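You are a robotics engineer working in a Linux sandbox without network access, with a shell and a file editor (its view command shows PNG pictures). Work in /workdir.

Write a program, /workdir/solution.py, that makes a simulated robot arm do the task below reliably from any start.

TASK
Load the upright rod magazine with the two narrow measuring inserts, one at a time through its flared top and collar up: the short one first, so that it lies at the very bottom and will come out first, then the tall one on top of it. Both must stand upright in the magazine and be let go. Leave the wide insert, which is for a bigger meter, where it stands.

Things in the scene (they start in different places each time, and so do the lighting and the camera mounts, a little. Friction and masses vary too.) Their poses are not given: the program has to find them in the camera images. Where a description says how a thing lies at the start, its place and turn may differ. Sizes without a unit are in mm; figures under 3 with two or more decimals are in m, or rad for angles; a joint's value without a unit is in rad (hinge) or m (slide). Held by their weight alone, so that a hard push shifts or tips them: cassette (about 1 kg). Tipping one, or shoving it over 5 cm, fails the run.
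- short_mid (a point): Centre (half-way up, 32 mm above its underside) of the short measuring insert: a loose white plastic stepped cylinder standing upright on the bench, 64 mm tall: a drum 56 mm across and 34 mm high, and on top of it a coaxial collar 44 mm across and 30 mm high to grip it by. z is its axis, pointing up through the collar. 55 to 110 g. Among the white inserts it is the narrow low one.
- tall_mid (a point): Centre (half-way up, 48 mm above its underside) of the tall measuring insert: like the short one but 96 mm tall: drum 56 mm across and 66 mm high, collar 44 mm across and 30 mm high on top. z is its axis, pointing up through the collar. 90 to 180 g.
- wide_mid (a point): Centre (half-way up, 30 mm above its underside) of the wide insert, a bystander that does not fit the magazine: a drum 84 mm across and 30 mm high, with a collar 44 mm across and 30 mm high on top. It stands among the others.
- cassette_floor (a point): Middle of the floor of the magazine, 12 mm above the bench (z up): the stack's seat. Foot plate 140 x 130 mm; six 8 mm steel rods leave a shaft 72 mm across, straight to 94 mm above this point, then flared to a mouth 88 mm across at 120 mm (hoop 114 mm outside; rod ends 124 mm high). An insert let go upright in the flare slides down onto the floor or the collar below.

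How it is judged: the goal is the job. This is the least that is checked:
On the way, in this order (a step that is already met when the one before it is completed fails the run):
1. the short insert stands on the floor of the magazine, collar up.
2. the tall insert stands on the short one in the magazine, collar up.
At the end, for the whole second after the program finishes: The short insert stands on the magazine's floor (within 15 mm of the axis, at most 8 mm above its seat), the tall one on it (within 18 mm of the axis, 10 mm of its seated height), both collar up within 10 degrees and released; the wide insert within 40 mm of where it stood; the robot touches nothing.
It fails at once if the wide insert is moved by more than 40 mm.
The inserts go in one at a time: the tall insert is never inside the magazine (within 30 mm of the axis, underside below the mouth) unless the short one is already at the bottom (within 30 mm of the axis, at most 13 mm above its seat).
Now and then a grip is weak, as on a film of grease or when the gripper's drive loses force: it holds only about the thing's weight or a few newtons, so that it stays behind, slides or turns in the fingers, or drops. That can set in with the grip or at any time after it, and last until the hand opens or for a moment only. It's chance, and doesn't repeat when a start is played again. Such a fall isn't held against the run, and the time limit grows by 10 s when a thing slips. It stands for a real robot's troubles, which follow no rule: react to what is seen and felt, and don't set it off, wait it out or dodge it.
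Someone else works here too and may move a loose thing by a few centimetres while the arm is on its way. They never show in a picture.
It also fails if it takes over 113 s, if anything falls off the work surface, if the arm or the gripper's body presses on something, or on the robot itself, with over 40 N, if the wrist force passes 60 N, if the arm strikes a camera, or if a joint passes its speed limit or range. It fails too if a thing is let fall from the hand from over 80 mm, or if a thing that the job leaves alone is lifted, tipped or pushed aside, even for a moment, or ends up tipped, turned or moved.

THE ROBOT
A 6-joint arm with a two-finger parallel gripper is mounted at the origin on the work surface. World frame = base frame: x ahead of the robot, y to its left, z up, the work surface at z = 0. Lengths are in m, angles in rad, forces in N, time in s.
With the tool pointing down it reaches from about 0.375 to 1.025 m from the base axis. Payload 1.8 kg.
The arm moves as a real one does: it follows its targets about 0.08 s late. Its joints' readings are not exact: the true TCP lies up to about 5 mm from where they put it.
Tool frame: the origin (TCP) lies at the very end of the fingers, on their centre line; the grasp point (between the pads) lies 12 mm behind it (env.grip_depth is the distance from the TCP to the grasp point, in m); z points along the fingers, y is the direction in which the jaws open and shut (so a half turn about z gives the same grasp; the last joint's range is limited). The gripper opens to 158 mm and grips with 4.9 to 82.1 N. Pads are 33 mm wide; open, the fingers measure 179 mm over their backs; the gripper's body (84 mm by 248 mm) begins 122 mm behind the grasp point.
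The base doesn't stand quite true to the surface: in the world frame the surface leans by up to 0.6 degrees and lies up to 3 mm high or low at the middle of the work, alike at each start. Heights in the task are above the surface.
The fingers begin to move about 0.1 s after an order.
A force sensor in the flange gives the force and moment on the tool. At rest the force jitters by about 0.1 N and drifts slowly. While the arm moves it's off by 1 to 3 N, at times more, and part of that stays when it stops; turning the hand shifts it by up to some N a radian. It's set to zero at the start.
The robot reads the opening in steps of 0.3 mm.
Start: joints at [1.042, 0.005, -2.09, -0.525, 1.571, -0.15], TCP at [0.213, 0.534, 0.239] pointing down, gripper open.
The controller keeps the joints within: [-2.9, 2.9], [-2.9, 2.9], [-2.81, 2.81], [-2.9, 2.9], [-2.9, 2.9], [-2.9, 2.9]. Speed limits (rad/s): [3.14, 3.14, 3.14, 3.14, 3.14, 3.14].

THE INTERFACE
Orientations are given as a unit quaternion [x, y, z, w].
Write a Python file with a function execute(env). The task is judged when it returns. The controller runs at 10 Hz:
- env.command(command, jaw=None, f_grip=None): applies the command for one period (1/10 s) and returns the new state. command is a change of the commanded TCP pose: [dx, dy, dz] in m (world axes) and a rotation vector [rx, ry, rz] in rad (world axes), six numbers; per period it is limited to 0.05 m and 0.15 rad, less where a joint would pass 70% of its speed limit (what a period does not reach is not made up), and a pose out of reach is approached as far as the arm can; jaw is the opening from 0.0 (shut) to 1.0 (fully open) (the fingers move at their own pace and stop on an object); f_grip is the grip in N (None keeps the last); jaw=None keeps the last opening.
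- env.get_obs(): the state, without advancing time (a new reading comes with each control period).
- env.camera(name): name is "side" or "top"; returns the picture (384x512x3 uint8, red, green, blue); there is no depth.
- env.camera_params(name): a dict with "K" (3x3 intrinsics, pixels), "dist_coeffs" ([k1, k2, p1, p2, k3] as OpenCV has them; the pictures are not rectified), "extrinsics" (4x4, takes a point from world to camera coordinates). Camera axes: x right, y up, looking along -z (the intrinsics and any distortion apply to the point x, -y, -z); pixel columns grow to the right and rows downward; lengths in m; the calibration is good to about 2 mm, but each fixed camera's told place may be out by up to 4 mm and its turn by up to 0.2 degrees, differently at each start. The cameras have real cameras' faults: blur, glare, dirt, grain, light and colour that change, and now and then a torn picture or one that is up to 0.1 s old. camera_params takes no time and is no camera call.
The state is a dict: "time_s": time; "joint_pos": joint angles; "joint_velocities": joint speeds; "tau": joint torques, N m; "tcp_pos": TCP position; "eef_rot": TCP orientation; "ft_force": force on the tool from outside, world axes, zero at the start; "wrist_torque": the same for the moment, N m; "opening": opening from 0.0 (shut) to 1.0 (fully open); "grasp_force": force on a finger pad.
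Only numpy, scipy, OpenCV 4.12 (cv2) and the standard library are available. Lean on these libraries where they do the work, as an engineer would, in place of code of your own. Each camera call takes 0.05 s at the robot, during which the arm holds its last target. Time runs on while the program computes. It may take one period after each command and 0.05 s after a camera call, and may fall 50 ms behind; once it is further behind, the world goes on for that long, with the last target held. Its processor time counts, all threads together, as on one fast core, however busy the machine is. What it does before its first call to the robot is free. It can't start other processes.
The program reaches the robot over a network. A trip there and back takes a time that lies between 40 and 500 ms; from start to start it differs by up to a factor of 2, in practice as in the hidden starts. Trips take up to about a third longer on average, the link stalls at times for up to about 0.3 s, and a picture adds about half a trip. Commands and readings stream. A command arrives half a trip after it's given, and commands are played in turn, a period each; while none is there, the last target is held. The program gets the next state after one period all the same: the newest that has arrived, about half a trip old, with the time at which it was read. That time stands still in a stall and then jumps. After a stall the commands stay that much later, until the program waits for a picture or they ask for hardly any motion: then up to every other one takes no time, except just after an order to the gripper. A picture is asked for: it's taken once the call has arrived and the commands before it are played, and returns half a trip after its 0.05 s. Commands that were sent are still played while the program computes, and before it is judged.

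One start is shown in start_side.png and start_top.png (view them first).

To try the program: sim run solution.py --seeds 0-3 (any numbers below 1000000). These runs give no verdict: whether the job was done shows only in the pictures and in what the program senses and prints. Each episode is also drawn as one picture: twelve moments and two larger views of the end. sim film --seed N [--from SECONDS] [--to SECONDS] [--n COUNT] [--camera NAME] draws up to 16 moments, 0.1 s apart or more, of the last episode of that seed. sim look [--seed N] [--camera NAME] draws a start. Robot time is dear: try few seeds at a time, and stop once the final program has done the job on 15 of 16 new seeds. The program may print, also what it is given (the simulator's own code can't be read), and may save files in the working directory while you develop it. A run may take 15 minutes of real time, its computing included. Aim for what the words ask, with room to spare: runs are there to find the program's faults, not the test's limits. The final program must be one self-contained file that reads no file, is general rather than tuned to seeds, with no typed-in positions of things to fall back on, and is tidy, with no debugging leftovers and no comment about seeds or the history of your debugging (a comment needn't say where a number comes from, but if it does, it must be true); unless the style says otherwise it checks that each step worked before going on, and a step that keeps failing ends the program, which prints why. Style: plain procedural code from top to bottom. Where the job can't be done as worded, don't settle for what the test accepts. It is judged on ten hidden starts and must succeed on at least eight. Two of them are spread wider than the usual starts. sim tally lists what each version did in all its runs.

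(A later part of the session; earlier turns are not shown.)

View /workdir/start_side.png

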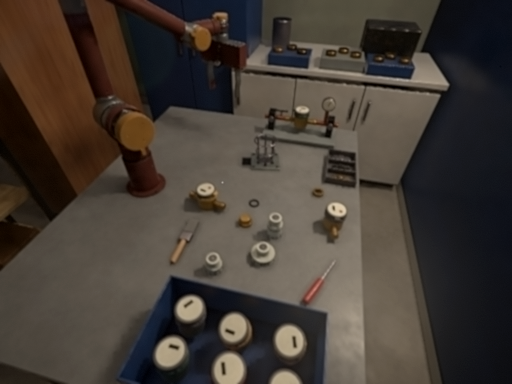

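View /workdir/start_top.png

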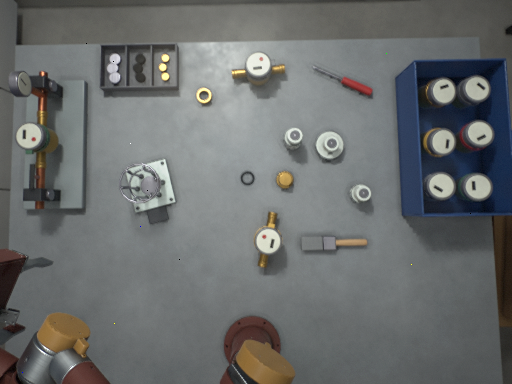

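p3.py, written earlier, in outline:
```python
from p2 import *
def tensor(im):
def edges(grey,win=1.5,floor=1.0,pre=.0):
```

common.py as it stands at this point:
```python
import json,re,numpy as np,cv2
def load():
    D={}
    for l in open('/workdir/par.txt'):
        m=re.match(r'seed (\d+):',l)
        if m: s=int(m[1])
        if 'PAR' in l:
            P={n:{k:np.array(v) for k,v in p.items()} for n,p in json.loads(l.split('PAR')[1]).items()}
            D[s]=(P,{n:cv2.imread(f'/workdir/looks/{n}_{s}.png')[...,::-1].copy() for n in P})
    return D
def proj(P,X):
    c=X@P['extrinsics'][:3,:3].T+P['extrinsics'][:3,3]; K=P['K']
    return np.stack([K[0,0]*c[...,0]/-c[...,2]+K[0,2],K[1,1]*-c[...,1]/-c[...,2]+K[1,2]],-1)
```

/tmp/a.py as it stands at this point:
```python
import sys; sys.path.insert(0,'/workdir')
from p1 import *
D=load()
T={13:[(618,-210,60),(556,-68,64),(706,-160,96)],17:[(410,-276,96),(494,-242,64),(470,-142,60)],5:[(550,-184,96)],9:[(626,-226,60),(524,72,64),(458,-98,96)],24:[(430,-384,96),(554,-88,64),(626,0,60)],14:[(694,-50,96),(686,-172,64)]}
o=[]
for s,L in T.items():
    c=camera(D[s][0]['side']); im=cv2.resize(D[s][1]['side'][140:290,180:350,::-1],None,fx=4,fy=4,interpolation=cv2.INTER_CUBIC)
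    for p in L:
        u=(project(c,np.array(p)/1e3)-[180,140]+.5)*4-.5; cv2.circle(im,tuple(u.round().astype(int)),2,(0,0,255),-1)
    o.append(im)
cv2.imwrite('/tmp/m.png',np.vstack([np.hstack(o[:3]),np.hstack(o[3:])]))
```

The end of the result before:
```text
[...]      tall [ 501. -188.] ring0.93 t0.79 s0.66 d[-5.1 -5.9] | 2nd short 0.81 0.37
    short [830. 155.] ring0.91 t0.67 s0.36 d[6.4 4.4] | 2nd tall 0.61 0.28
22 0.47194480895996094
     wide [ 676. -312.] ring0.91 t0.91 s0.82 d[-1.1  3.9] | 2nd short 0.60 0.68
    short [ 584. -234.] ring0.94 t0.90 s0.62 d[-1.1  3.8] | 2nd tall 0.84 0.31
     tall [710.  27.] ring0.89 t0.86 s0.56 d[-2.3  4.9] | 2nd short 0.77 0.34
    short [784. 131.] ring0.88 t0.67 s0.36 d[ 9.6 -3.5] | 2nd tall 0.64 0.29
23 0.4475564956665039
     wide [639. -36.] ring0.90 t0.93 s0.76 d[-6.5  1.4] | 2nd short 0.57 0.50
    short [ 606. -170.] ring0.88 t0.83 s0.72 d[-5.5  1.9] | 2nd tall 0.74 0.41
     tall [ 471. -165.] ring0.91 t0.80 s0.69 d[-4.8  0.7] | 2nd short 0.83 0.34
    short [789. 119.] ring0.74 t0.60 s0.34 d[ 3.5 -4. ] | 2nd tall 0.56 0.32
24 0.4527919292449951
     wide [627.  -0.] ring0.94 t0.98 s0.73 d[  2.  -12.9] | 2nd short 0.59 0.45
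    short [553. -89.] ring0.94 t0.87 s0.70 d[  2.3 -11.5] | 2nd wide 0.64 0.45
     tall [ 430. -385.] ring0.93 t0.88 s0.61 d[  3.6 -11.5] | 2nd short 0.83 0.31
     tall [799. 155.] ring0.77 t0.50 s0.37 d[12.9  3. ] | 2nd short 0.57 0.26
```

```bash
cd /workdir; cat > p4.py <<'E'
from p3 import *
import pickle
D=load(); out={}; tiles=[]
for s,(P,I) in D.items():
    t0=time.time()
    C={n:camera(P[n]) for n in P}; G={n:clean(I[n])@np.float32([.2,.4,.4]) for n in P}; E={n:edges(G[n]) for n in P}
    r=[]
    for b in (np.array([.55,.25,0]),np.array([.55,-.15,0])):
      for yaw in np.radians(np.arange(-180,180,10)):
        sc,d=ematch(C['top'],E['top'],mag_model(b,yaw,full=False),70,.8)
        r.append((sc,yaw,b+shift(C['top'],b,d)))
    r.sort(key=lambda x:-x[0]); _,y0,b=r[0]
    alt=[x for x in r if np.linalg.norm(x[2]-b)>.02][0]; alt2=[x for x in r if abs(x[1]-y0)>.5][0]
    f=[]
    for y in y0+np.radians(np.arange(-8,9,2)):
        sc,d=ematch(C['top'],E['top'],mag_model(b,y),2); f.append((sc,y,b+shift(C['top'],b,d)))
    sc,y,b=max(f,key=lambda x:x[0])
    ss,d=ematch(C['side'],E['side'],mag_model(b,y),4)
    print(s,'%.2f alt %.2f %.2f | %.2f %.2f'%(r[0][0],alt[0],alt2[0],sc,ss),(b*1e3).round(),round(np.degrees(y)),(shift(C['side'],b+.03*UP,d)*1e3).round(1),round(time.time()-t0,2))
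    out[s]=(b,y)
    u,v=np.meshgrid(np.arange(-130,90,.5)/1e3,np.arange(-90,90,.5)/1e3)
    m=project(C['top'],np.stack([u,v,0*u+.011],-1)@rot(y).T+b).astype('f4'); w=cv2.remap(G['top'],m[...,0],m[...,1],cv2.INTER_CUBIC); tiles.append((w-w.mean())/w.std())
pickle.dump(out,open('ex/mags.pkl','wb'))
m=np.clip(np.median(tiles,0)*55+128,0,255).astype('u1'); m=cv2.cvtColor(cv2.resize(m,None,fx=2.5,fy=2.5),cv2.COLOR_GRAY2BGR)
for a in range(0,1100,50): cv2.line(m,(a,440),(a,460),(0,0,255))
for a in range(0,900,50): cv2.line(m,(640,a),(660,a),(0,0,255))
cv2.imwrite('/tmp/m.png',m)
E
OMP_NUM_THREADS=1 python3 p4.py
```

View /tmp/m.png

```text
1 0.43 alt 0.23 0.36 | 0.59 0.45 [521. 322.   0.] 26 [  5.5 -10.7   0. ] 1.51
2 0.53 alt 0.22 0.43 | 0.64 0.49 [545. 167.   0.] -24 [-3.2  2.4  0. ] 1.49
3 0.42 alt 0.24 0.33 | 0.63 0.57 [417. 182.   0.] 4 [ 2.5 -3.1  0. ] 1.44
4 0.43 alt 0.24 0.37 | 0.58 0.36 [504. 312.   0.] -24 [-3.   3.7  0. ] 1.39
5 0.58 alt 0.26 0.47 | 0.60 0.23 [558. 175.   0.] -12 [-0.8 -4.6  0. ] 1.5
6 0.50 alt 0.22 0.40 | 0.57 0.45 [417. 117.   0.] -8 [3.9 4.5 0. ] 1.48
7 0.43 alt 0.24 0.38 | 0.64 0.53 [543. 248.   0.] -16 [-2.6  3.1  0. ] 1.44
8 0.46 alt 0.24 0.37 | 0.66 0.55 [488. 204.   0.] 16 [-1.2 -4.7  0. ] 1.47
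9 0.41 alt 0.23 0.36 | 0.53 0.58 [634. 219.   0.] 16 [-10.4  -0.3   0. ] 1.42
10 0.67 alt 0.25 0.56 | 0.66 0.50 [482. 100.   0.] -20 [-3.8  9.9  0. ] 1.4
11 0.51 alt 0.21 0.40 | 0.51 0.50 [460. 246.   0.] -26 [3.6 4.5 0. ] 1.38
12 0.74 alt 0.25 0.62 | 0.68 0.46 [515. 307.   0.] -18 [-7.7 -1.7  0. ] 1.45
13 0.48 alt 0.21 0.42 | 0.68 0.54 [606. 228.   0.] -14 [-6.9  4.4  0. ] 1.46
14 0.68 alt 0.28 0.56 | 0.64 0.51 [491.  84.   0.] 20 [ 2.1 -8.2  0. ] 1.41
15 0.47 alt 0.25 0.42 | 0.63 0.53 [428. 307.   0.] -26 [ 0.6 -5.8  0. ] 1.44
16 0.58 alt 0.19 0.45 | 0.53 0.52 [599. 228.   0.] -10 [ 0.5 -2.   0. ] 1.45
17 0.59 alt 0.26 0.47 | 0.65 0.53 [609. 162.   0.] -8 [ 1.2 -5.8  0. ] 1.47
18 0.42 alt 0.23 0.36 | 0.63 0.44 [440. 162.   0.] -24 [-2.   4.4  0. ] 1.46
19 0.41 alt 0.24 0.38 | 0.64 0.53 [426. 308.   0.] -26 [-1.3 -5.1  0. ] 1.45
20 0.64 alt 0.23 0.52 | 0.63 0.43 [511.  89.   0.] 2 [ 1.6 -3.7  0. ] 1.48
21 0.42 alt 0.25 0.38 | 0.62 0.49 [519. 311.   0.] -24 [ -5.8 -11.9   0. ] 1.48
22 0.65 alt 0.28 0.59 | 0.60 0.47 [437. 208.   0.] 8 [-3.2  2.8  0. ] 1.51
23 0.57 alt 0.26 0.47 | 0.68 0.57 [612. 187.   0.] -22 [-7.6  0.4  0. ] 1.47
24 0.73 alt 0.21 0.65 | 0.66 0.65 [593. 271.   0.] 0 [  2.  -12.4   0. ] 1.53
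```

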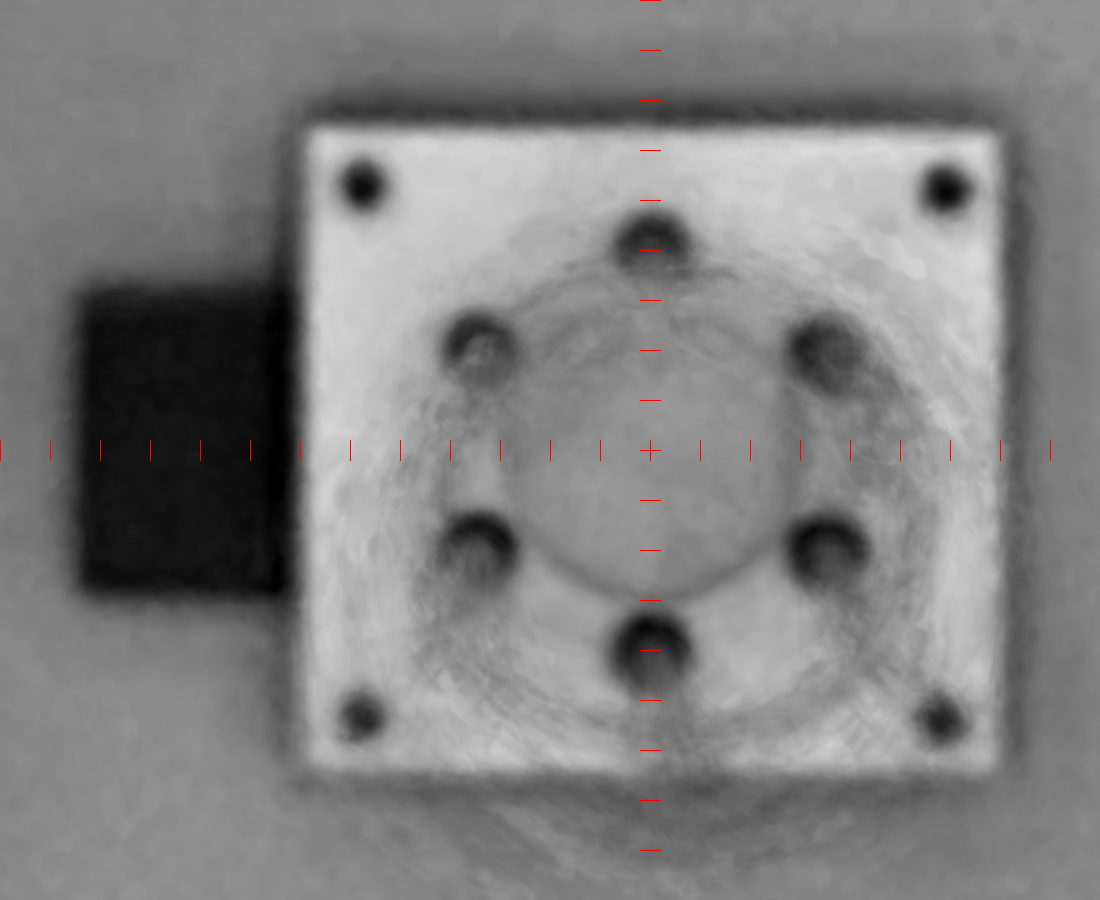

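```bash
cd /workdir; cat > p5.py <<'E'
from p3 import *
import pickle
D=load(); M=pickle.load(open('ex/mags.pkl','rb'))
X=[]
for s,(P,I) in D.items():
    X.append(({n:camera(P[n]) for n in P},{n:edges(clean(I[n])@np.float32([.2,.4,.4])) for n in P},*M[s]))
def f(p): return np.mean([[ematch(C[n],E[n],mag_model(b,y,p),4)[0] for n in('top','side')] for C,E,b,y in X],0).round(3)
for k,vs in dict(mz=[.05,.06,.07,.08,.09,.1],mr=[.04,.043,.046,.049],hz=[.124,.127,.13,.133],hr=[.052,.054,.056],pz=[.008,.01,.012],tz=[.002,.004,.008,.012]).items():
    r=[(f({**MP,k:v}),v) for v in vs]; print(k,r); MP[k]=max(r,key=lambda x:x[0].sum())[1]
E
python3 p5.py; python3 -c "
import pickle,glob,numpy as np,cv2
for f in sorted(glob.glob('data/*')):
    d=pickle.load(open(f,'rb'))
    for n in('top','side'):
        g=[cv2.GaussianBlur(x.mean(2),(0,0),1.5) for x in d[n]]
        print(n,[round(x.mean(),1) for x in g],[np.percentile(np.abs(g[i]/g[i].mean()-g[j]/g[j].mean()).mean(1),[50,100]).round(3) for i,j in((0,1),(1,2))])
"
```

```text
mz [(array([0.628, 0.507]), 0.05), (array([0.649, 0.531]), 0.06), (array([0.667, 0.548]), 0.07), (array([0.644, 0.527]), 0.08), (array([0.627, 0.494]), 0.09), (array([0.614, 0.473]), 0.1)]
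mr [(array([0.63 , 0.537]), 0.04), (array([0.636, 0.545]), 0.043), (array([0.667, 0.548]), 0.046), (array([0.624, 0.543]), 0.049)]
hz [(array([0.658, 0.517]), 0.124), (array([0.664, 0.536]), 0.127), (array([0.667, 0.548]), 0.13), (array([0.663, 0.549]), 0.133)]
hr [(array([0.642, 0.543]), 0.052), (array([0.667, 0.548]), 0.054), (array([0.632, 0.545]), 0.056)]
pz [(array([0.666, 0.539]), 0.008), (array([0.668, 0.547]), 0.01), (array([0.665, 0.548]), 0.012)]
tz [(array([0.667, 0.543]), 0.002), (array([0.668, 0.547]), 0.004), (array([0.667, 0.543]), 0.008), (array([0.664, 0.528]), 0.012)]
top [np.float64(101.7), np.float64(99.4), np.float64(103.8)] [array([0.016, 0.041]), array([0.035, 0.077])]
side [np.float64(115.5), np.float64(115.5), np.float64(115.5)] [array([0.001, 0.003]), array([0.001, 0.002])]
top [np.float64(131.5), np.float64(127.6), np.float64(127.7)] [array([0.006, 0.011]), array([0.006, 0.012])]
side [np.float64(80.6), np.float64(80.5), np.float64(80.6)] [array([0.003, 0.007]), array([0.003, 0.007])]
top [np.float64(132.6), np.float64(134.7), np.float64(132.5)] [array([0.002, 0.003]), array([0.002, 0.003])]
side [np.float64(117.7), np.float64(117.4), np.float64(117.6)] [array([0.041, 0.069]), array([0.009, 0.015])]
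```

```bash
cd /workdir; cat > solution.py <<'E'
"""Load the rod magazine with the short measuring insert, then the tall one."""
import itertools

import cv2
import numpy as np
from scipy.spatial.transform import Rotation

cv2.setNumThreads(1)

# ---------------------------------------------------------------- dimensions (m, rad, N, s)
UP = np.array([0.0, 0.0, 1.0])
DRUM_RADIUS = {"short": 0.028, "tall": 0.028, "wide": 0.042}
HEIGHT = {"short": 0.064, "tall": 0.096, "wide": 0.060}
COLLAR_RADIUS, COLLAR_HEIGHT = 0.022, 0.030
DISC_RADIUS = 0.0135                    # grey disc on a collar's top face
FLOOR, ROD_TOP = 0.012, 0.136           # magazine, above the bench
SEAT = {"short": FLOOR, "tall": FLOOR + HEIGHT["short"]}
JAW_SPAN, PAD_WIDTH, FINGER_THICKNESS = 0.158, 0.033, 0.0105

SEARCH_LOW, SEARCH_HIGH = np.array([0.15, -0.52]), np.array([0.92, 0.50])
ZOOM = 2                                # edge maps are this much finer than the pictures

GRIP_FORCE = 22.0
GRIP_OVERLAP = 0.020                    # fingertips this far below the top of the collar
PICK_OPENING = 0.078
TRAVEL_HEIGHT = 0.24                    # a held insert clears the magazine from here
RELEASE_GAP = {"short": 0.056, "tall": 0.006}
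BUMP_FORCE = 12.0
ATTEMPTS = 5


# ---------------------------------------------------------------- geometry
def heading(angle):
    return np.array([np.cos(angle), np.sin(angle), 0.0])


def bearing(vector):
    return np.arctan2(vector[1], vector[0])


def at_height(point, z):
    return np.array([point[0], point[1], z])


def apart(a, b):
    """Horizontal distance between two points."""
    return np.hypot(a[0] - b[0], a[1] - b[1])


def pointing_down(yaw):
    """Tool orientation with the fingers down and the tool's x axis along heading(yaw)."""
    return Rotation.from_euler("xz", [np.pi, yaw])


def read_camera(env, name):
    params = env.camera_params(name)
    K, world_to_camera = np.array(params["K"]), np.array(params["extrinsics"])
    return {"name": name, "K": K, "distortion": np.array(params["dist_coeffs"], float),
            "matrix": K @ np.diag([1.0, -1.0, -1.0]) @ world_to_camera[:3],
            "position": np.linalg.inv(world_to_camera)[:3, 3]}


def project(camera, points):
    h = points @ camera["matrix"][:, :3].T + camera["matrix"][:, 3]
    return h[..., :2] / h[..., 2:]


def back_project(camera, pixel, z):
    """The point at height z that is seen at the pixel."""
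    ray = np.linalg.solve(camera["matrix"][:, :3], [pixel[0], pixel[1], 1.0])
    return camera["position"] + ray * (z - camera["position"][2]) / ray[2]


def world_shift(camera, point, pixels):
    """The horizontal move of a point that moves its image by so many pixels."""
    return back_project(camera, project(camera, point) + pixels, point[2]) - point


# ---------------------------------------------------------------- shape models
# A model is a list of (surface, corner points) convex parts, drawn in order, later over earlier.
def circle(centre, radius, axis=UP, corners=24):
    u = np.cross(axis, [1.0, 0.0, 0.0] if abs(axis[0]) < 0.7 else [0.0, 1.0, 0.0])
    u /= np.linalg.norm(u)
    angles = np.linspace(0, 2 * np.pi, corners, endpoint=False)[:, None]
    return centre + radius * (np.cos(angles) * u + np.sin(angles) * np.cross(axis, u))


def box(xs, ys, zs):
    return np.array(list(itertools.product(xs, ys, zs)))


def insert_model(camera, kind, base, axis=UP):
    top, shoulder = base + HEIGHT[kind] * axis, base + (HEIGHT[kind] - COLLAR_HEIGHT) * axis
    underside, step = (circle(c, DRUM_RADIUS[kind], axis) for c in (base, shoulder))
    face = circle(top, COLLAR_RADIUS, axis)
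    drum = ("wall", np.vstack([underside, step]))
    collar = ("wall", np.vstack([circle(shoulder, COLLAR_RADIUS, axis), face]))
    if axis @ (camera["position"] - top) < 0:
        return [collar, drum, ("face", underside)]
    return [drum, ("step", step), collar, ("face", face),
            ("disc", circle(top, DISC_RADIUS, axis)), ("face", circle(top, 0.0025, axis))]


def magazine_model(base, yaw, plate_only=False):
    """The tab points along -x and the rods stand at 30 degrees plus multiples of 60."""
    rods = [heading(np.pi / 6 + k * np.pi / 3) for k in range(6)]
    parts = [("tab", box((-0.115, -0.06), (-0.031, 0.031), (0.004,))),
             ("rim", box((-0.07, 0.07), (-0.065, 0.065), (0.0, 0.011))),
             ("plate", box((-0.07, 0.07), (-0.065, 0.065), (0.011,))),
             ("seat", circle(FLOOR * UP, 0.030))]
    parts += [("screw", circle(c, 0.005, corners=8))
              for c in box((-0.058, 0.058), (-0.053, 0.053), (0.011,))]
    parts += [("screw", circle(0.04 * d + 0.014 * UP, 0.0075, corners=8)) for d in rods]
    if not plate_only:
        for d in rods:
            foot, knee, tip = (circle(r * d + z * UP, 0.004, corners=6)
                               for r, z in ((0.04, 0.018), (0.04, 0.106), (0.049, ROD_TOP)))
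            parts += [("rod", np.vstack([foot, knee])), ("rod", np.vstack([knee, tip]))]
        wire = 0.003 * np.vstack([np.eye(3), -np.eye(3)])
        for surface, radius, z in (("band", 0.046, 0.070), ("hoop", 0.054, 0.131)):
            ring = circle(z * UP, radius, corners=16)
            parts += [(surface, np.vstack([a + wire, b + wire]))
                      for a, b in zip(ring, np.roll(ring, 1, axis=0))]
    turn = Rotation.from_euler("z", yaw).as_matrix()
    return [(surface, points @ turn.T + base) for surface, points in parts]


def held_model(camera, kind, base, tcp, rotation):
    """An upright insert with the two fingers on its collar."""
    fingers = []
    for side in (-1, 1):
        pad = box((-PAD_WIDTH / 2, PAD_WIDTH / 2),
                  (side * COLLAR_RADIUS, side * (COLLAR_RADIUS + FINGER_THICKNESS)), (0.0, -0.048))
        fingers.append(("finger", rotation.apply(pad) + tcp))
    near, far = sorted(fingers, key=lambda f: np.linalg.norm(f[1].mean(axis=0) - camera["position"]))
    *drum, collar, face, disc, pip = insert_model(camera, kind, base)
    return drum + [far, collar, face, disc, pip, near]


# ---------------------------------------------------------------- image matching
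def edge_tensor(image):
    """Gradient as a double-angle vector, which ignores the sign of an edge, and its energy."""
    gx = cv2.Sobel(image, -1, 1, 0, scale=ZOOM / 8)
    gy = cv2.Sobel(image, -1, 0, 1, scale=ZOOM / 8)
    return np.dstack([gx * gx - gy * gy, 2 * gx * gy]), gx * gx + gy * gy


def make_view(camera, frames):
    """Merge frames into a colour picture, a grey one and a contrast-normalised edge map."""
    frames = [frame.astype(np.float32) for frame in frames]
    colour = np.median(frames, axis=0) if len(frames) > 2 else sum(frames) / len(frames)
    if camera["distortion"].any():
        colour = cv2.undistort(colour, camera["K"], camera["distortion"])
    grey = colour @ np.float32([0.2, 0.4, 0.4])
    fine = cv2.resize(grey, None, fx=ZOOM, fy=ZOOM, interpolation=cv2.INTER_CUBIC)
    tensor, energy = edge_tensor(cv2.GaussianBlur(fine, (0, 0), 0.4 * ZOOM))
    contrast = 0.5 * (energy + cv2.GaussianBlur(energy, (0, 0), 1.5 * ZOOM)) + 0.7
    return {**camera, "colour": colour, "grey": grey, "edges": tensor / contrast[..., None]}


def draw(camera, model):
    """Surface numbers of the model at twice ZOOM, and the pixel of the drawing's corner."""
    outlines = [project(camera, points) for _, points in model]
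    corner = np.floor(np.vstack(outlines).min(axis=0) - 3).astype(int)
    size = np.ceil(np.vstack(outlines).max(axis=0) + 3).astype(int) - corner
    surfaces = sorted({surface for surface, _ in model})
    labels = np.zeros(size[::-1] * 2 * ZOOM, np.uint8)
    for (surface, _), outline in zip(model, outlines):
        fixed_point = np.round(((outline - corner + 0.5) * 2 * ZOOM - 0.5) * 16).astype(np.int32)
        cv2.fillConvexPoly(labels, cv2.convexHull(fixed_point), surfaces.index(surface) + 1, shift=4)
    return labels, corner


def coverage(mask):
    return cv2.resize(mask.astype(np.float32), None, fx=0.5, fy=0.5, interpolation=cv2.INTER_AREA)


def window(view, corner, shape, margin=0):
    """A piece of the edge map, with no edges beyond the picture."""
    x, y = (corner - margin) * ZOOM
    return cv2.warpAffine(view["edges"], np.float32([[1, 0, -x], [0, 1, -y]]),
                          (shape[1] + 2 * margin * ZOOM, shape[0] + 2 * margin * ZOOM),
                          flags=cv2.INTER_NEAREST)


def best_shift(scores):
    """The highest score and its sub-pixel place relative to the middle of the map."""
    row, column = np.unravel_index(scores.argmax(), scores.shape)
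    place = np.array([column, row], float)
    for k, line in enumerate((scores[row, column - 1:column + 2], scores[row - 1:row + 2, column])):
        if len(line) == 3:
            place[k] += 0.5 * (line[0] - line[2]) / (line[0] - 2 * line[1] + line[2] - 1e-9)
    return float(scores[row, column]), (place - (np.array(scores.shape[::-1]) - 1) / 2) / ZOOM


def edge_scores(view, model, reach):
    """Agreement of the model's edges with the picture's (0 by chance, about 1 at best), for
    every shift of up to `reach` pixels."""
    labels, corner = draw(view, model)
    template = sum(edge_tensor(cv2.GaussianBlur(coverage(labels == k), (0, 0), 0.6 * ZOOM))[0]
                   for k in range(labels.max() + 1))
    scores = cv2.matchTemplate(window(view, corner, template.shape, reach), template, cv2.TM_CCORR)
    return scores / np.linalg.norm(template, axis=2).sum()


def match(view, model, reach):
    return best_shift(edge_scores(view, model, reach))


def track(before, after, model, reach):
    """Find the patch that shows the model in one picture again in a later one."""
    labels, corner = draw(before, model)
    mask = cv2.dilate(coverage(labels > 0), np.ones((2 * ZOOM + 1, 2 * ZOOM + 1)))
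    template = window(before, corner, mask.shape) * mask[..., None]
    scores = cv2.matchTemplate(window(after, corner, mask.shape, reach), template, cv2.TM_CCORR)
    return best_shift(scores / (template ** 2).sum())


def plan_view(view, image, z, step):
    """The search area as it looks on the plane at height z; columns are x and rows are y."""
    plane = np.array([[step, 0, SEARCH_LOW[0]], [0, step, SEARCH_LOW[1]], [0, 0, z], [0, 0, 1]])
    size = tuple(int(n) for n in np.round((SEARCH_HIGH - SEARCH_LOW) / step) + 1)
    return cv2.warpPerspective(image, view["matrix"] @ plane, size, borderMode=cv2.BORDER_REPLICATE,
                               flags=cv2.INTER_CUBIC | cv2.WARP_INVERSE_MAP)


def find_collars(top, count=16):
    """(correlation, pixel) of the spots that look most like a grey disc in a white ring."""
    step, z = 0.002, 0.075
    radius = np.hypot(*np.mgrid[-15:16, -15:16]).astype(np.float32) * step
    weight = np.clip((0.0195 - radius) / step + 0.5, 0, 1)
    weight /= weight.sum()
    pattern = cv2.GaussianBlur(np.float32(radius > DISC_RADIUS) + 0.6 * np.float32(radius < 0.003),
                               (0, 0), 1.4)
    pattern -= (pattern * weight).sum()
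    pattern *= weight / np.sqrt((pattern ** 2 * weight).sum())
    plan = plan_view(top, top["grey"] - top["grey"].mean(), z, step)
    variance = cv2.filter2D(plan ** 2, -1, weight) - cv2.filter2D(plan, -1, weight) ** 2
    scores = cv2.filter2D(plan, -1, pattern) / np.sqrt(np.maximum(variance, 0) + 4)
    rows, columns = np.nonzero(scores == cv2.dilate(scores, np.ones((11, 11))))
    peaks = sorted(zip(scores[rows, columns], columns, rows), reverse=True)[:count]
    return [(score, project(top, at_height(SEARCH_LOW + step * np.array([c, r]), z)))
            for score, c, r in peaks]


# ---------------------------------------------------------------- finding the things
def fuse(side, by_top, by_side):
    """Blend the two cameras' positions; the side camera is poor along its line of sight."""
    along = heading(bearing(by_top - side["position"]))
    difference = by_side - by_top
    return by_top + 0.5 * difference - 0.25 * (difference @ along) * along


def find_magazine(top, side, near=None):
    """Search the whole area, or only around an earlier sighting."""
    if near is None:
        middle = at_height((SEARCH_LOW + SEARCH_HIGH) / 2, 0.0)
        trials = [(middle, yaw, 130) for yaw in np.radians(np.arange(-90, 90, 10))]
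    else:
        trials = [(near["by_top"], near["yaw"] + turn, 25)
                  for turn in np.radians(np.arange(-30, 31, 10))]
    fits = [(*match(top, magazine_model(base, yaw, plate_only=True), reach), base, yaw)
            for base, yaw, reach in trials]
    _, shift, base, yaw = max(fits, key=lambda fit: fit[0])
    base = base + world_shift(top, base, shift)
    # The plate alone hardly tells its quarter turns apart; the rods and the tab do.
    for turns, reach in ((np.arange(0, 360, 90), 6), (np.arange(-6, 7, 2), 2)):
        fits = [(*match(top, magazine_model(base, trial), reach), trial)
                for trial in yaw + np.radians(turns)]
        score, shift, yaw = max(fits, key=lambda fit: fit[0])
        base = base + world_shift(top, base, shift)
    if score < 0.3:
        return None
    side_score, shift = match(side, magazine_model(base, yaw), 4)
    by_side = base + world_shift(side, base + 0.05 * UP, shift)
    print('mag', round(score, 2), round(side_score, 2), base.round(4), (by_side - base).round(4), round(np.degrees(yaw)))
    return {"base": fuse(side, base, by_side), "yaw": yaw, "by_top": base, "by_side": by_side}


def fit_upright(top, side, kind, collar, magazine):
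    """Score the reading of a collar spot as an insert of this kind, on the bench or loaded."""
    correlation, pixel = collar
    loaded = kind in SEAT and apart(back_project(top, pixel, SEAT[kind] + HEIGHT[kind]),
                                    magazine["by_top"]) < 0.018
    z = SEAT[kind] if loaded else 0.0
    base = at_height(back_project(top, pixel, z + HEIGHT[kind]), z)
    if not loaded and apart(base, magazine["by_top"]) < 0.07:
        return None
    middle = base + 0.6 * HEIGHT[kind] * UP
    top_score, shift = match(top, insert_model(top, kind, base), 1)
    by_top = base + world_shift(top, middle, shift)
    expected = by_top + magazine["by_side"] - magazine["by_top"]
    side_score, shift = match(side, insert_model(side, kind, expected), 2)
    by_side = expected + world_shift(side, middle, shift)
    return {"score": correlation + top_score + side_score, "base": fuse(side, by_top, by_side),
            "by_top": by_top, "by_side": by_side, "loaded": loaded, 'dbg': np.round([correlation, top_score, side_score], 2)}


def find_inserts(top, side, magazine):
    """The best joint reading of the collar spots; inserts not seen upright are left out."""
    collars = find_collars(top)
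    options = []
    for kind in HEIGHT:
        fits = [fit_upright(top, side, kind, collar, magazine) for collar in collars]
        options.append([fit for fit in fits if fit and fit["score"] > 1.6] + [None])

    def total(choice):
        fits = [fit for fit in choice if fit]
        if any(apart(a["base"], b["base"]) < 0.045 for a, b in itertools.combinations(fits, 2)):
            return -np.inf
        return sum(fit["score"] - 1.5 for fit in fits)

    choice = max(itertools.product(*options), key=total)
    for kind, fit in zip(HEIGHT, choice):
        if fit: print(kind, fit['base'].round(4), fit['dbg'], (fit['by_side'] - fit['by_top']).round(4), fit['loaded'])
    return {kind: fit for kind, fit in zip(HEIGHT, choice) if fit}


def look(robot, name, frames=1):
    return make_view(robot["cameras"][name], [robot["env"].camera(name) for _ in range(frames)])


def survey(robot, earlier=None):
    """Find everything with the arm out of the cameras' way."""
    top, side = look(robot, "top", 3), look(robot, "side", 3)
    magazine = find_magazine(top, side, earlier and earlier["magazine"])
    if magazine is None:
        raise RuntimeError("the magazine cannot be seen")
    return {"top": top, "side": side, "magazine": magazine,
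            "inserts": find_inserts(top, side, magazine)}


# ---------------------------------------------------------------- moving the arm
def step(robot, command=np.zeros(6)):
    robot["state"] = robot["env"].command(command, jaw=robot["opening"] / JAW_SPAN,
                                          f_grip=robot["force"])
    return robot["state"]


def move(robot, position, rotation=None, speed=0.35, guarded=False):
    """Move smoothly, swinging around the base. A guarded move stops at a bump: False."""
    start, start_rotation = robot["position"], robot["rotation"]
    turn = np.zeros(3) if rotation is None else (rotation * start_rotation.inv()).as_rotvec()
    ends = np.array([[np.hypot(*p[:2]), bearing(p), p[2]] for p in (start, position)])
    change = ends[1] - ends[0]
    length = np.linalg.norm(change * [1, ends[:, 0].mean(), 1])
    duration = max(length / speed, np.sqrt(length / 0.25), np.linalg.norm(turn) / 0.8, 0.1)
    count = int(np.ceil(duration * 10))
    force, done = robot["state"]["ft_force"], 0.0
    for share in 0.5 - 0.5 * np.cos(np.pi * np.arange(1, count + 1) / count):
        radius, angle, z = ends[0] + share * change
        target = at_height(radius * heading(angle), z)
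        state = step(robot, np.r_[target - robot["position"], (share - done) * turn])
        robot["position"], done = target, share
        robot["rotation"] = Rotation.from_rotvec(share * turn) * start_rotation
        if guarded and np.linalg.norm(state["ft_force"] - force) > BUMP_FORCE:
            return False
    return not guarded or np.linalg.norm(settle(robot)["ft_force"] - force) < BUMP_FORCE


def settle(robot):
    """Wait until the arm has arrived. If it rests elsewhere, carry on from where it is."""
    began = robot["state"]["time_s"]
    for _ in range(40):
        state = step(robot)
        if np.abs(state["joint_velocities"]).max() < 0.03:
            if np.linalg.norm(state["tcp_pos"] - robot["position"]) < 0.002:
                break
            if state["time_s"] > began + 1.2:
                robot["position"] = np.array(state["tcp_pos"])
                robot["rotation"] = Rotation.from_quat(state["eef_rot"])
                break
    return state


def opening(robot):
    return robot["state"]["opening"] * JAW_SPAN


def open_jaws(robot, width):
    robot["opening"] = width
    for _ in range(25):
        step(robot)
        if opening(robot) > width - 0.0015:
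            return
    raise RuntimeError("the gripper does not open")


def close_jaws(robot, width, force):
    """Grip; True if the fingers came to rest on something of the expected width."""
    robot["opening"], robot["force"] = 0.0, force
    firm = 0
    for _ in range(25):
        firm = firm + 1 if step(robot)["grasp_force"] > 0.5 * force else 0
        if firm >= 2 or opening(robot) < width - 0.01:
            break
    return abs(opening(robot) - width) < 0.005


def rise(robot, speed=0.25):
    move(robot, at_height(robot["position"], TRAVEL_HEIGHT), speed=speed)


def park(robot):
    rise(robot)
    move(robot, at_height(robot["park"], TRAVEL_HEIGHT), pointing_down(-np.pi / 3))
    settle(robot)


# ---------------------------------------------------------------- the job
def facing_camera(scene, point):
    """The yaw at which the side camera looks between the fingers."""
    return bearing(scene["side"]["position"] - point)


def grasp_yaw(scene, kind):
    """The yaw nearest to facing the camera that keeps the open fingers clear of the rest."""
    base = scene["inserts"][kind]["base"]
    others = [(fit["base"], DRUM_RADIUS[k]) for k, fit in scene["inserts"].items() if k != kind]
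    others.append((scene["magazine"]["base"], 0.06))
    backs = PICK_OPENING / 2 + FINGER_THICKNESS
    corners = box((-PAD_WIDTH / 2, 0.0, PAD_WIDTH / 2), (-backs, backs), (0.0,))

    def merit(turn):
        points = pointing_down(facing_camera(scene, base) + turn).apply(corners) + base
        room = min(apart(p, centre) - radius for p in points for centre, radius in others)
        return min(room, 0.03) - 0.004 * abs(turn)

    return facing_camera(scene, base) + max(np.radians(np.arange(-60, 61, 10)), key=merit)


def has_moved(robot, scene, model):
    """Compare with the survey; a second picture rules out a faulty first one."""
    for _ in range(2):
        view = look(robot, "side")
        score, shift = track(scene["side"], view, model, 16)
        print('track', round(score, 2), shift.round(2), robot['state']['time_s'])
        if score > 0.3 and np.linalg.norm(shift) < 1.0:
            return False, view
    return True, view


def is_holding(robot):
    return abs(opening(robot) - 2 * COLLAR_RADIUS) < 0.006


def pick(robot, scene, kind):
    """Take an upright insert by its collar. Returns what went wrong, or None."""
    insert = scene["inserts"][kind]
    base, side = insert["base"], scene["side"]
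    robot["opening"] = PICK_OPENING
    facing = pointing_down(facing_camera(scene, base))
    move(robot, at_height(base, TRAVEL_HEIGHT), facing)
    hover = at_height(base, HEIGHT["tall"] + 0.025)
    move(robot, hover, speed=0.2)
    settle(robot)
    if has_moved(robot, scene, insert_model(side, kind, insert["by_side"]))[0]:
        return "it has been moved"
    move(robot, hover, pointing_down(grasp_yaw(scene, kind)))
    if not move(robot, at_height(base, HEIGHT[kind] - GRIP_OVERLAP), speed=0.07, guarded=True):
        return "the fingers bumped into something"
    if not close_jaws(robot, 2 * COLLAR_RADIUS, GRIP_FORCE):
        print('opening', opening(robot))
        open_jaws(robot, PICK_OPENING)
        return "the fingers did not close on the collar"
    move(robot, at_height(base, HEIGHT[kind] - GRIP_OVERLAP + ROD_TOP + 0.02), speed=0.15)
    return None if is_holding(robot) else "it slipped out of the fingers"


def load(robot, scene, kind):
    """Put the held insert into the magazine. Returns what went wrong, or None."""
    magazine, side = scene["magazine"], scene["side"]
    hang = HEIGHT[kind] - GRIP_OVERLAP
    # The fingers have most room when their backs face two opposite rods.
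    facing = facing_camera(scene, magazine["base"])
    yaw = facing + (magazine["yaw"] - facing + np.pi / 6) % (np.pi / 3) - np.pi / 6
    hover = at_height(magazine["base"], ROD_TOP + 0.02 + hang)
    move(robot, hover, pointing_down(yaw), speed=0.25)
    settle(robot)
    if not is_holding(robot):
        return "it slipped out of the fingers"
    moved, view = has_moved(robot, scene, magazine_model(magazine["by_side"], magazine["yaw"]))
    if moved:
        return "the magazine has been moved"
    tcp = at_height(magazine["by_side"], hover[2]) + robot["position"] - hover
    print('held', [(s, np.round(np.hstack(match(view, held_model(side, kind, tcp - (hang + s) * UP, tcp, robot["rotation"]), 5)), 2)) for s in (-0.006, 0, 0.006, 0.012)])
    if not move(robot, at_height(hover, SEAT[kind] + RELEASE_GAP[kind] + hang), speed=0.06, guarded=True):
        return "it bumped into the magazine"
    open_jaws(robot, 2 * COLLAR_RADIUS + 0.006)
    move(robot, robot["position"] + 0.04 * UP, speed=0.08)
    return None


def execute(env):
    state = env.get_obs()
    robot = {"env": env, "state": state, "opening": JAW_SPAN, "force": GRIP_FORCE,
             "position": np.array(state["tcp_pos"]), "rotation": Rotation.from_quat(state["eef_rot"]),
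             "park": np.array(state["tcp_pos"]),
             "cameras": {name: read_camera(env, name) for name in ("top", "side")}}
    try:
        scene = survey(robot)
        for kind in ("short", "tall"):
            for _ in range(ATTEMPTS):
                if kind not in scene["inserts"]:
                    raise RuntimeError(f"the {kind} insert cannot be seen")
                trouble = pick(robot, scene, kind) or load(robot, scene, kind)
                print(robot['state']['time_s'], kind, trouble)
                park(robot)
                scene = survey(robot, scene)
                if scene["inserts"].get(kind, {}).get("loaded"):
                    break
            else:
                raise RuntimeError(f"the {kind} insert was not loaded in {ATTEMPTS} attempts")
        print("Both inserts are loaded.")
    except RuntimeError as reason:
        print(f"Stopped: {reason}.")
E
cat > rec_tail.py <<'E'

_execute = execute
def execute(env):
    import pickle, types, os
    log = {'steps': [], 'pics': [], 'P': {n: env.camera_params(n) for n in ('top', 'side')}}
    def command(c, jaw=None, f_grip=None):
        o = env.command(c, jaw=jaw, f_grip=f_grip); log['steps'].append((np.array(c), jaw, o)); return o
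    def camera(n):
        im = env.camera(n); log['pics'].append((n, im, env.get_obs())); return im
    try:
        _execute(types.SimpleNamespace(command=command, camera=camera, get_obs=env.get_obs, camera_params=env.camera_params, grip_depth=env.grip_depth))
    finally:
        key = '%07d' % int(abs(log['P']['top']['extrinsics'][1][3]) * 1e7)
        print('LOG', key)
        pickle.dump(log, open('/workdir/logs/%s.pkl' % key, 'wb'))
E
mkdir -p logs; cat > off.py <<'E'
import sys,time; sys.path.insert(0,'/workdir')
from common import *
import solution as S, types
for s,(P,I) in load().items():
    env=types.SimpleNamespace(camera_params=lambda n:P[n],camera=lambda n:I[n])
    r={'env':env,'cameras':{n:S.read_camera(env,n) for n in P}}
    t=time.process_time(); print('--',s); S.survey(r); print('   t',round(time.process_time()-t,2))
E
python3 off.py
```

```text
-- 1
Traceback (most recent call last):
  File "/workdir/off.py", line 7, in <module>
    t=time.process_time(); print('--',s); S.survey(r); print('   t',round(time.process_time()-t,2))
                                          ~~~~~~~~^^^
  File "/workdir/solution.py", line 328, in survey
    raise RuntimeError("the magazine cannot be seen")
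RuntimeError: the magazine cannot be seen
```

```bash
cd /workdir; cat > /tmp/a.py <<'E'
import sys; sys.path.insert(0,'/workdir')
from common import *
import solution as S, types
P,I=load()[1]
env=types.SimpleNamespace(camera_params=lambda n:P[n],camera=lambda n:I[n])
r={'env':env,'cameras':{n:S.read_camera(env,n) for n in P}}
top=S.look(r,'top',3); print(top['edges'].dtype,top['edges'].shape)
b=np.array([.535,-.01,0])
for y in range(-90,90,10):
    s,d=S.match(top,S.magazine_model(b,np.radians(y),True),130); print(y,round(s,2),d,b+S.world_shift(top,b,d))
print(S.match(top,S.magazine_model(np.array([.521,.322,0]),np.radians(26)),3))
E
python3 /tmp/a.py
```

```text
float32 (768, 1024, 2)
-90 0.42 [ -98.83753248 -100.91132618] [0.87428434 0.30721439 0.        ]
-80 0.25 [-107.85197671  -98.19724803] [0.86573273 0.33671519 0.        ]
-70 0.24 [-105.08841524    6.62274876] [0.52060562 0.32564872 0.        ]
-60 0.29 [-105.12807779    6.99178072] [0.51942543 0.32576842 0.        ]
-50 0.19 [  11.59215415 -102.11503462] [ 0.87071137 -0.05472337  0.        ]
-40 0.19 [68.07498877 41.94339718] [ 0.39731794 -0.2223634   0.        ]
-30 0.2 [67.87736116 42.0331185 ] [ 0.39704846 -0.22172901  0.        ]
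-20 0.21 [41.05395677 -6.33721076] [ 0.55269714 -0.14166696  0.        ]
-10 0.21 [-130.         -93.7888919] [0.85238353 0.40913039 0.        ]
0 0.31 [-105.08400773  -99.47350327] [0.86985443 0.32766938 0.        ]
10 0.22 [-94.8849806  -94.37073404] [0.8519229  0.29418095 0.        ]
20 0.37 [-103.79085198    6.77765259] [0.52002457 0.32150416 0.        ]
30 0.41 [-105.46120851    7.44260734] [0.51800248 0.32682314 0.        ]
40 0.19 [-106.171693      9.00640736] [0.51304009 0.32906006 0.        ]
50 0.19 [ 1.84619695 64.98990606] [ 0.3294388  -0.01167925  0.        ]
60 0.18 [40.52032343 28.45246203] [ 0.44164375 -0.13662341  0.        ]
70 0.21 [   7.06952176 -106.80204487] [ 0.88688848 -0.04025569  0.        ]
80 0.21 [13.65688182 -9.91852399] [ 0.56604056 -0.05435107  0.        ]
(0.6268890500068665, array([-0.09551392,  0.13416407]))
```

```bash
cd /workdir; python3 - <<'E'
s=open('solution.py').read()
a=s.index('    fits = [(*match(top, magazine_model(base, yaw, plate_only'); b=s.index('    if score < 0.3:')
s=s[:a]+'''
    def fit(base, yaw, reach, plate_only=False):
        score, shift = match(top, magazine_model(base, yaw, plate_only), reach)
        return score, base + world_shift(top, base, shift), yaw

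    def ranked(fits):
        return sorted(fits, key=lambda f: -f[0])

    # The plate alone resembles other rectangles and its own quarter turns; the rods decide.
    plates = ranked(fit(*trial, plate_only=True) for trial in trials)[:6]
    _, base, yaw = ranked(fit(base, yaw + turn, 5) for _, base, yaw in plates
                          for turn in np.radians([0, 90, 180, 270]))[0]
    score, base, yaw = ranked(fit(base, yaw + turn, 2) for turn in np.radians(np.arange(-8, 9, 2)))[0]
'''+s[b:]
open('solution.py','w').write(s)
E
python3 off.py
```

```text
-- 1
mag 0.61 0.45 [0.5206 0.3223 0.    ] [ 0.0056 -0.0115  0.    ] 26
short [ 0.3988 -0.2196  0.    ] [0.94 0.84 0.75] [ 0.0045 -0.0079  0.    ] False
tall [ 0.5507 -0.1396  0.    ] [0.94 0.88 0.69] [ 0.0036 -0.0082  0.    ] False
wide [ 0.4419 -0.1214  0.    ] [0.94 1.03 0.85] [ 0.0046 -0.0095  0.    ] False
   t 1.67
-- 2
mag 0.67 0.54 [0.5452 0.1672 0.    ] [-0.003   0.0021 -0.    ] 336
short [ 0.5074 -0.1451 -0.    ] [0.94 0.89 0.64] [-0.0021  0.0024 -0.    ] False
tall [ 0.5681 -0.3221  0.    ] [0.93 0.82 0.8 ] [-0.0012  0.0029 -0.    ] False
wide [ 0.6893 -0.0429  0.    ] [0.93 0.94 0.55] [-0.0022  0.0027 -0.    ] False
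   t 1.72
-- 3
mag 0.68 0.65 [0.4166 0.1817 0.    ] [ 0.0025 -0.0031  0.    ] 4
short [ 0.6073 -0.2397  0.    ] [0.93 0.87 0.69] [-0.      0.0022  0.    ] False
tall [ 0.4944 -0.3572  0.    ] [0.92 0.77 0.68] [ 0.001  0.004 -0.   ] False
wide [ 0.647  -0.0697  0.    ] [0.96 0.92 0.83] [-0.0002  0.0011  0.    ] False
   t 1.63
-- 4
mag 0.65 0.4 [0.5043 0.312  0.    ] [-0.0025  0.0016  0.    ] -24
short [ 0.4796 -0.1504 -0.    ] [0.93 0.85 0.61] [ 0.0014  0.0005 -0.    ] False
tall [ 0.4443 -0.2526  0.    ] [0.92 0.77 0.67] [ 0.0008 -0.0004  0.    ] False
wide [ 0.6657 -0.2232  0.    ] [0.94 0.91 0.81] [0.0013 0.001  0.    ] False
   t 1.66
-- 5
mag 0.66 0.25 [0.5576 0.1749 0.    ] [-0.0023  0.0072  0.    ] -12
short [0.5805 0.0228 0.    ] [0.97 0.87 0.19] [0.0011 0.0011 0.    ] False
tall [ 0.5455 -0.1795  0.    ] [0.93 0.83 0.31] [-0.0004 -0.002   0.    ] False
wide [ 0.4825 -0.2895  0.    ] [0.95 0.93 0.38] [0.0043 0.0002 0.    ] False
   t 1.69
-- 6
mag 0.6 0.48 [0.4165 0.1168 0.    ] [0.0039 0.0043 0.    ] 352
short [ 0.5689 -0.0713  0.    ] [0.92 0.78 0.51] [0.003  0.0059 0.    ] False
tall [ 0.5876 -0.1928  0.    ] [0.91 0.74 0.73] [0.0014 0.0055 0.    ] False
wide [ 0.747  -0.2321  0.    ] [0.91 0.87 0.86] [0.0024 0.0047 0.    ] False
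   t 1.74
-- 7
mag 0.71 0.62 [0.5432 0.2484 0.    ] [-0.0028  0.0031  0.    ] -16
short [ 0.4902 -0.213   0.    ] [0.95 0.88 0.57] [-0.0016  0.0033  0.    ] False
tall [ 0.5881 -0.2214  0.    ] [0.94 0.84 0.64] [-0.0011  0.0033  0.    ] False
wide [0.6422 0.0029 0.    ] [0.92 0.88 0.58] [-0.0016  0.003   0.    ] False
   t 1.66
-- 8
mag 0.67 0.62 [0.4878 0.2039 0.    ] [-0.0014 -0.0044  0.    ] 16
short [ 0.6192 -0.2077  0.    ] [0.92 0.88 0.71] [-0.0007 -0.0011  0.    ] False
tall [ 0.4935 -0.2957  0.    ] [0.91 0.85 0.73] [-0.0009 -0.0011  0.    ] False
wide [ 0.624  -0.0485  0.    ] [0.91 0.96 0.79] [-0.0017 -0.0023  0.    ] False
   t 1.66
-- 9
mag 0.56 0.63 [0.6341 0.2184 0.    ] [-0.0103  0.0007  0.    ] 16
short [0.5188 0.0723 0.    ] [0.83 0.63 0.6 ] [-0.0097  0.0008  0.    ] False
tall [ 0.4515 -0.0965  0.    ] [0.87 0.64 0.58] [-0.0082 -0.0024  0.    ] False
wide [ 0.6224 -0.2264  0.    ] [0.9  0.7  0.85] [-0.0075  0.0007  0.    ] False
   t 1.74
-- 10
mag 0.68 0.59 [0.4823 0.1004 0.    ] [-0.0037  0.0099  0.    ] -20
short [ 0.5536 -0.2289  0.    ] [0.91 0.82 0.7 ] [-0.0018  0.0077  0.    ] False
tall [ 0.4874 -0.3584  0.    ] [0.9  0.82 0.72] [-0.0013  0.0065  0.    ] False
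wide [ 0.5902 -0.0542  0.    ] [0.95 0.99 0.87] [-0.0024  0.008   0.    ] False
   t 1.81
-- 11
mag 0.55 0.57 [0.4604 0.2459 0.    ] [0.0036 0.005  0.    ] -26
short [ 0.5246 -0.3399  0.    ] [0.84 0.61 0.61] [0.0035 0.0026 0.    ] False
tall [ 0.4478 -0.1535  0.    ] [0.75 0.41 0.74] [ 0.0022  0.0021 -0.    ] False
wide [ 0.4196 -0.3041  0.    ] [0.79 0.7  0.7 ] [0.0034 0.0014 0.    ] False
   t 1.66
-- 12
mag 0.74 0.48 [0.5153 0.3069 0.    ] [-0.0079  0.0003  0.    ] -18
short [0.6928 0.0868 0.    ] [0.93 0.87 0.64] [-0.0072  0.0063  0.    ] False
tall [ 0.4729 -0.2227  0.    ] [0.91 0.74 0.68] [-0.0044  0.0012  0.    ] False
wide [ 0.4918 -0.0939  0.    ] [0.93 0.94 0.83] [-0.0052  0.0008  0.    ] False
   t 1.89
-- 13
mag 0.74 0.59 [0.6061 0.2275 0.    ] [-0.0073  0.0039  0.    ] 346
short [ 0.5527 -0.0673  0.    ] [0.94 0.87 0.63] [-0.0071  0.002   0.    ] False
tall [ 0.7008 -0.1605  0.    ] [0.91 0.83 0.72] [-0.0055  0.0028  0.    ] False
wide [ 0.6142 -0.2104  0.    ] [0.91 0.91 0.86] [-0.0058  0.0017  0.    ] False
   t 1.82
-- 14
mag 0.66 0.57 [0.4915 0.0842 0.    ] [ 0.0018 -0.0077  0.    ] 20
short [ 0.685  -0.1734  0.    ] [0.86 0.74 0.51] [-0.0016 -0.0016  0.    ] False
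tall [ 0.695  -0.0516  0.    ] [0.93 0.85 0.49] [-0.0006  0.0005  0.    ] False
wide [ 0.4998 -0.307   0.    ] [0.94 0.92 0.63] [ 0.0012 -0.0051  0.    ] False
   t 1.83
-- 15
mag 0.67 0.56 [0.428  0.3068 0.    ] [ 0.0001 -0.0032  0.    ] -26
short [ 0.3744 -0.297   0.    ] [0.91 0.86 0.77] [-0.0012  0.0002  0.    ] False
tall [ 0.638 -0.108  0.   ] [0.88 0.83 0.74] [-0.0023  0.0005  0.    ] False
wide [ 0.6766 -0.2062  0.    ] [0.86 0.86 0.87] [-0.0013 -0.0003  0.    ] False
   t 1.77
-- 16
mag 0.57 0.6 [0.599  0.2283 0.    ] [ 0.0003 -0.0012  0.    ] -10
short [ 0.6114 -0.1839  0.    ] [0.94 0.83 0.7 ] [0.0016 0.0022 0.    ] False
tall [ 0.5323 -0.337   0.    ] [0.91 0.79 0.74] [ 0.0025  0.0013 -0.    ] False
wide [ 0.4359 -0.1299  0.    ] [0.95 0.95 0.76] [ 0.0022 -0.0006  0.    ] False
   t 1.78
-- 17
mag 0.71 0.6 [0.6088 0.1618 0.    ] [ 0.0018 -0.0028  0.    ] -8
short [ 0.4947 -0.2418  0.    ] [0.93 0.86 0.57] [ 0.0035 -0.0041  0.    ] False
tall [ 0.4113 -0.2777  0.    ] [0.93 0.78 0.72] [ 0.0027 -0.0041  0.    ] False
wide [ 0.4702 -0.143   0.    ] [0.92 0.98 0.62] [ 0.0023 -0.0034  0.    ] False
   t 1.73
-- 18
mag 0.65 0.52 [0.4395 0.1617 0.    ] [-0.0024  0.0079  0.    ] 336
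short [ 0.6297 -0.1574  0.    ] [0.91 0.72 0.7 ] [-0.0014  0.006   0.    ] False
tall [ 0.3835 -0.3795  0.    ] [0.94 0.7  0.45] [-0.0013  0.003   0.    ] False
wide [0.6309 0.0052 0.    ] [0.94 0.91 0.79] [-0.0013  0.005   0.    ] False
   t 1.84
-- 19
mag 0.69 0.57 [0.4257 0.3076 0.    ] [-0.0014 -0.0042  0.    ] -26
short [ 0.3635 -0.3856  0.    ] [0.81 0.69 0.71] [-0.0026 -0.0042  0.    ] False
tall [ 0.6276 -0.0487  0.    ] [0.93 0.89 0.63] [-0.0022  0.0011 -0.    ] False
wide [ 0.6098 -0.1916  0.    ] [0.92 0.91 0.87] [-0.0014 -0.0031  0.    ] False
   t 1.84
-- 20
mag 0.66 0.51 [0.5105 0.0892 0.    ] [ 0.0016 -0.0022  0.    ] 2
short [ 0.5313 -0.295   0.    ] [0.93 0.82 0.79] [0.0015 0.0005 0.    ] False
tall [ 0.5984 -0.1062  0.    ] [0.92 0.85 0.72] [ 0.0011 -0.0001  0.    ] False
wide [ 0.4575 -0.126   0.    ] [0.92 0.96 0.8 ] [ 0.0021 -0.0014  0.    ] False
   t 1.87
-- 21
mag 0.69 0.56 [0.5191 0.3109 0.    ] [-0.0057 -0.0113  0.    ] -24
short [ 0.6368 -0.1842  0.    ] [0.93 0.82 0.65] [-0.0064 -0.0051  0.    ] False
tall [ 0.4977 -0.19    0.    ] [0.93 0.79 0.68] [-0.0049 -0.0056  0.    ] False
wide [ 0.521  -0.0865  0.    ] [0.93 1.   0.67] [-0.0048 -0.0058  0.    ] False
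   t 1.85
-- 22
mag 0.63 0.53 [0.4373 0.2082 0.    ] [-0.0034  0.0032  0.    ] 8
short [ 0.5831 -0.2329  0.    ] [0.95 0.9  0.62] [-0.001   0.0038  0.    ] False
tall [0.7091 0.0282 0.    ] [0.9  0.86 0.56] [-0.002   0.0046  0.    ] False
wide [ 0.6742 -0.3098  0.    ] [0.92 0.91 0.81] [-0.0011  0.0039  0.    ] False
   t 1.78
-- 23
mag 0.73 0.67 [0.6117 0.1867 0.    ] [-0.0077  0.0003  0.    ] -22
short [ 0.6042 -0.1687  0.    ] [0.89 0.83 0.71] [-0.0059  0.002   0.    ] False
tall [ 0.4694 -0.1663  0.    ] [0.92 0.8  0.7 ] [-0.0051  0.0012  0.    ] False
wide [ 0.6363 -0.0372  0.    ] [0.91 0.93 0.77] [-0.006   0.0013  0.    ] False
   t 1.66
-- 24
mag 0.7 0.7 [0.5929 0.2711 0.    ] [ 0.0021 -0.0128  0.    ] 0
short [ 0.5544 -0.0907 -0.    ] [0.95 0.87 0.7 ] [ 0.0022 -0.0113 -0.    ] False
tall [ 0.4303 -0.3869  0.    ] [0.94 0.88 0.64] [ 0.0028 -0.0108  0.    ] False
wide [ 0.6278 -0.0037  0.    ] [0.94 0.98 0.74] [ 0.002  -0.0128  0.    ] False
   t 1.64
```

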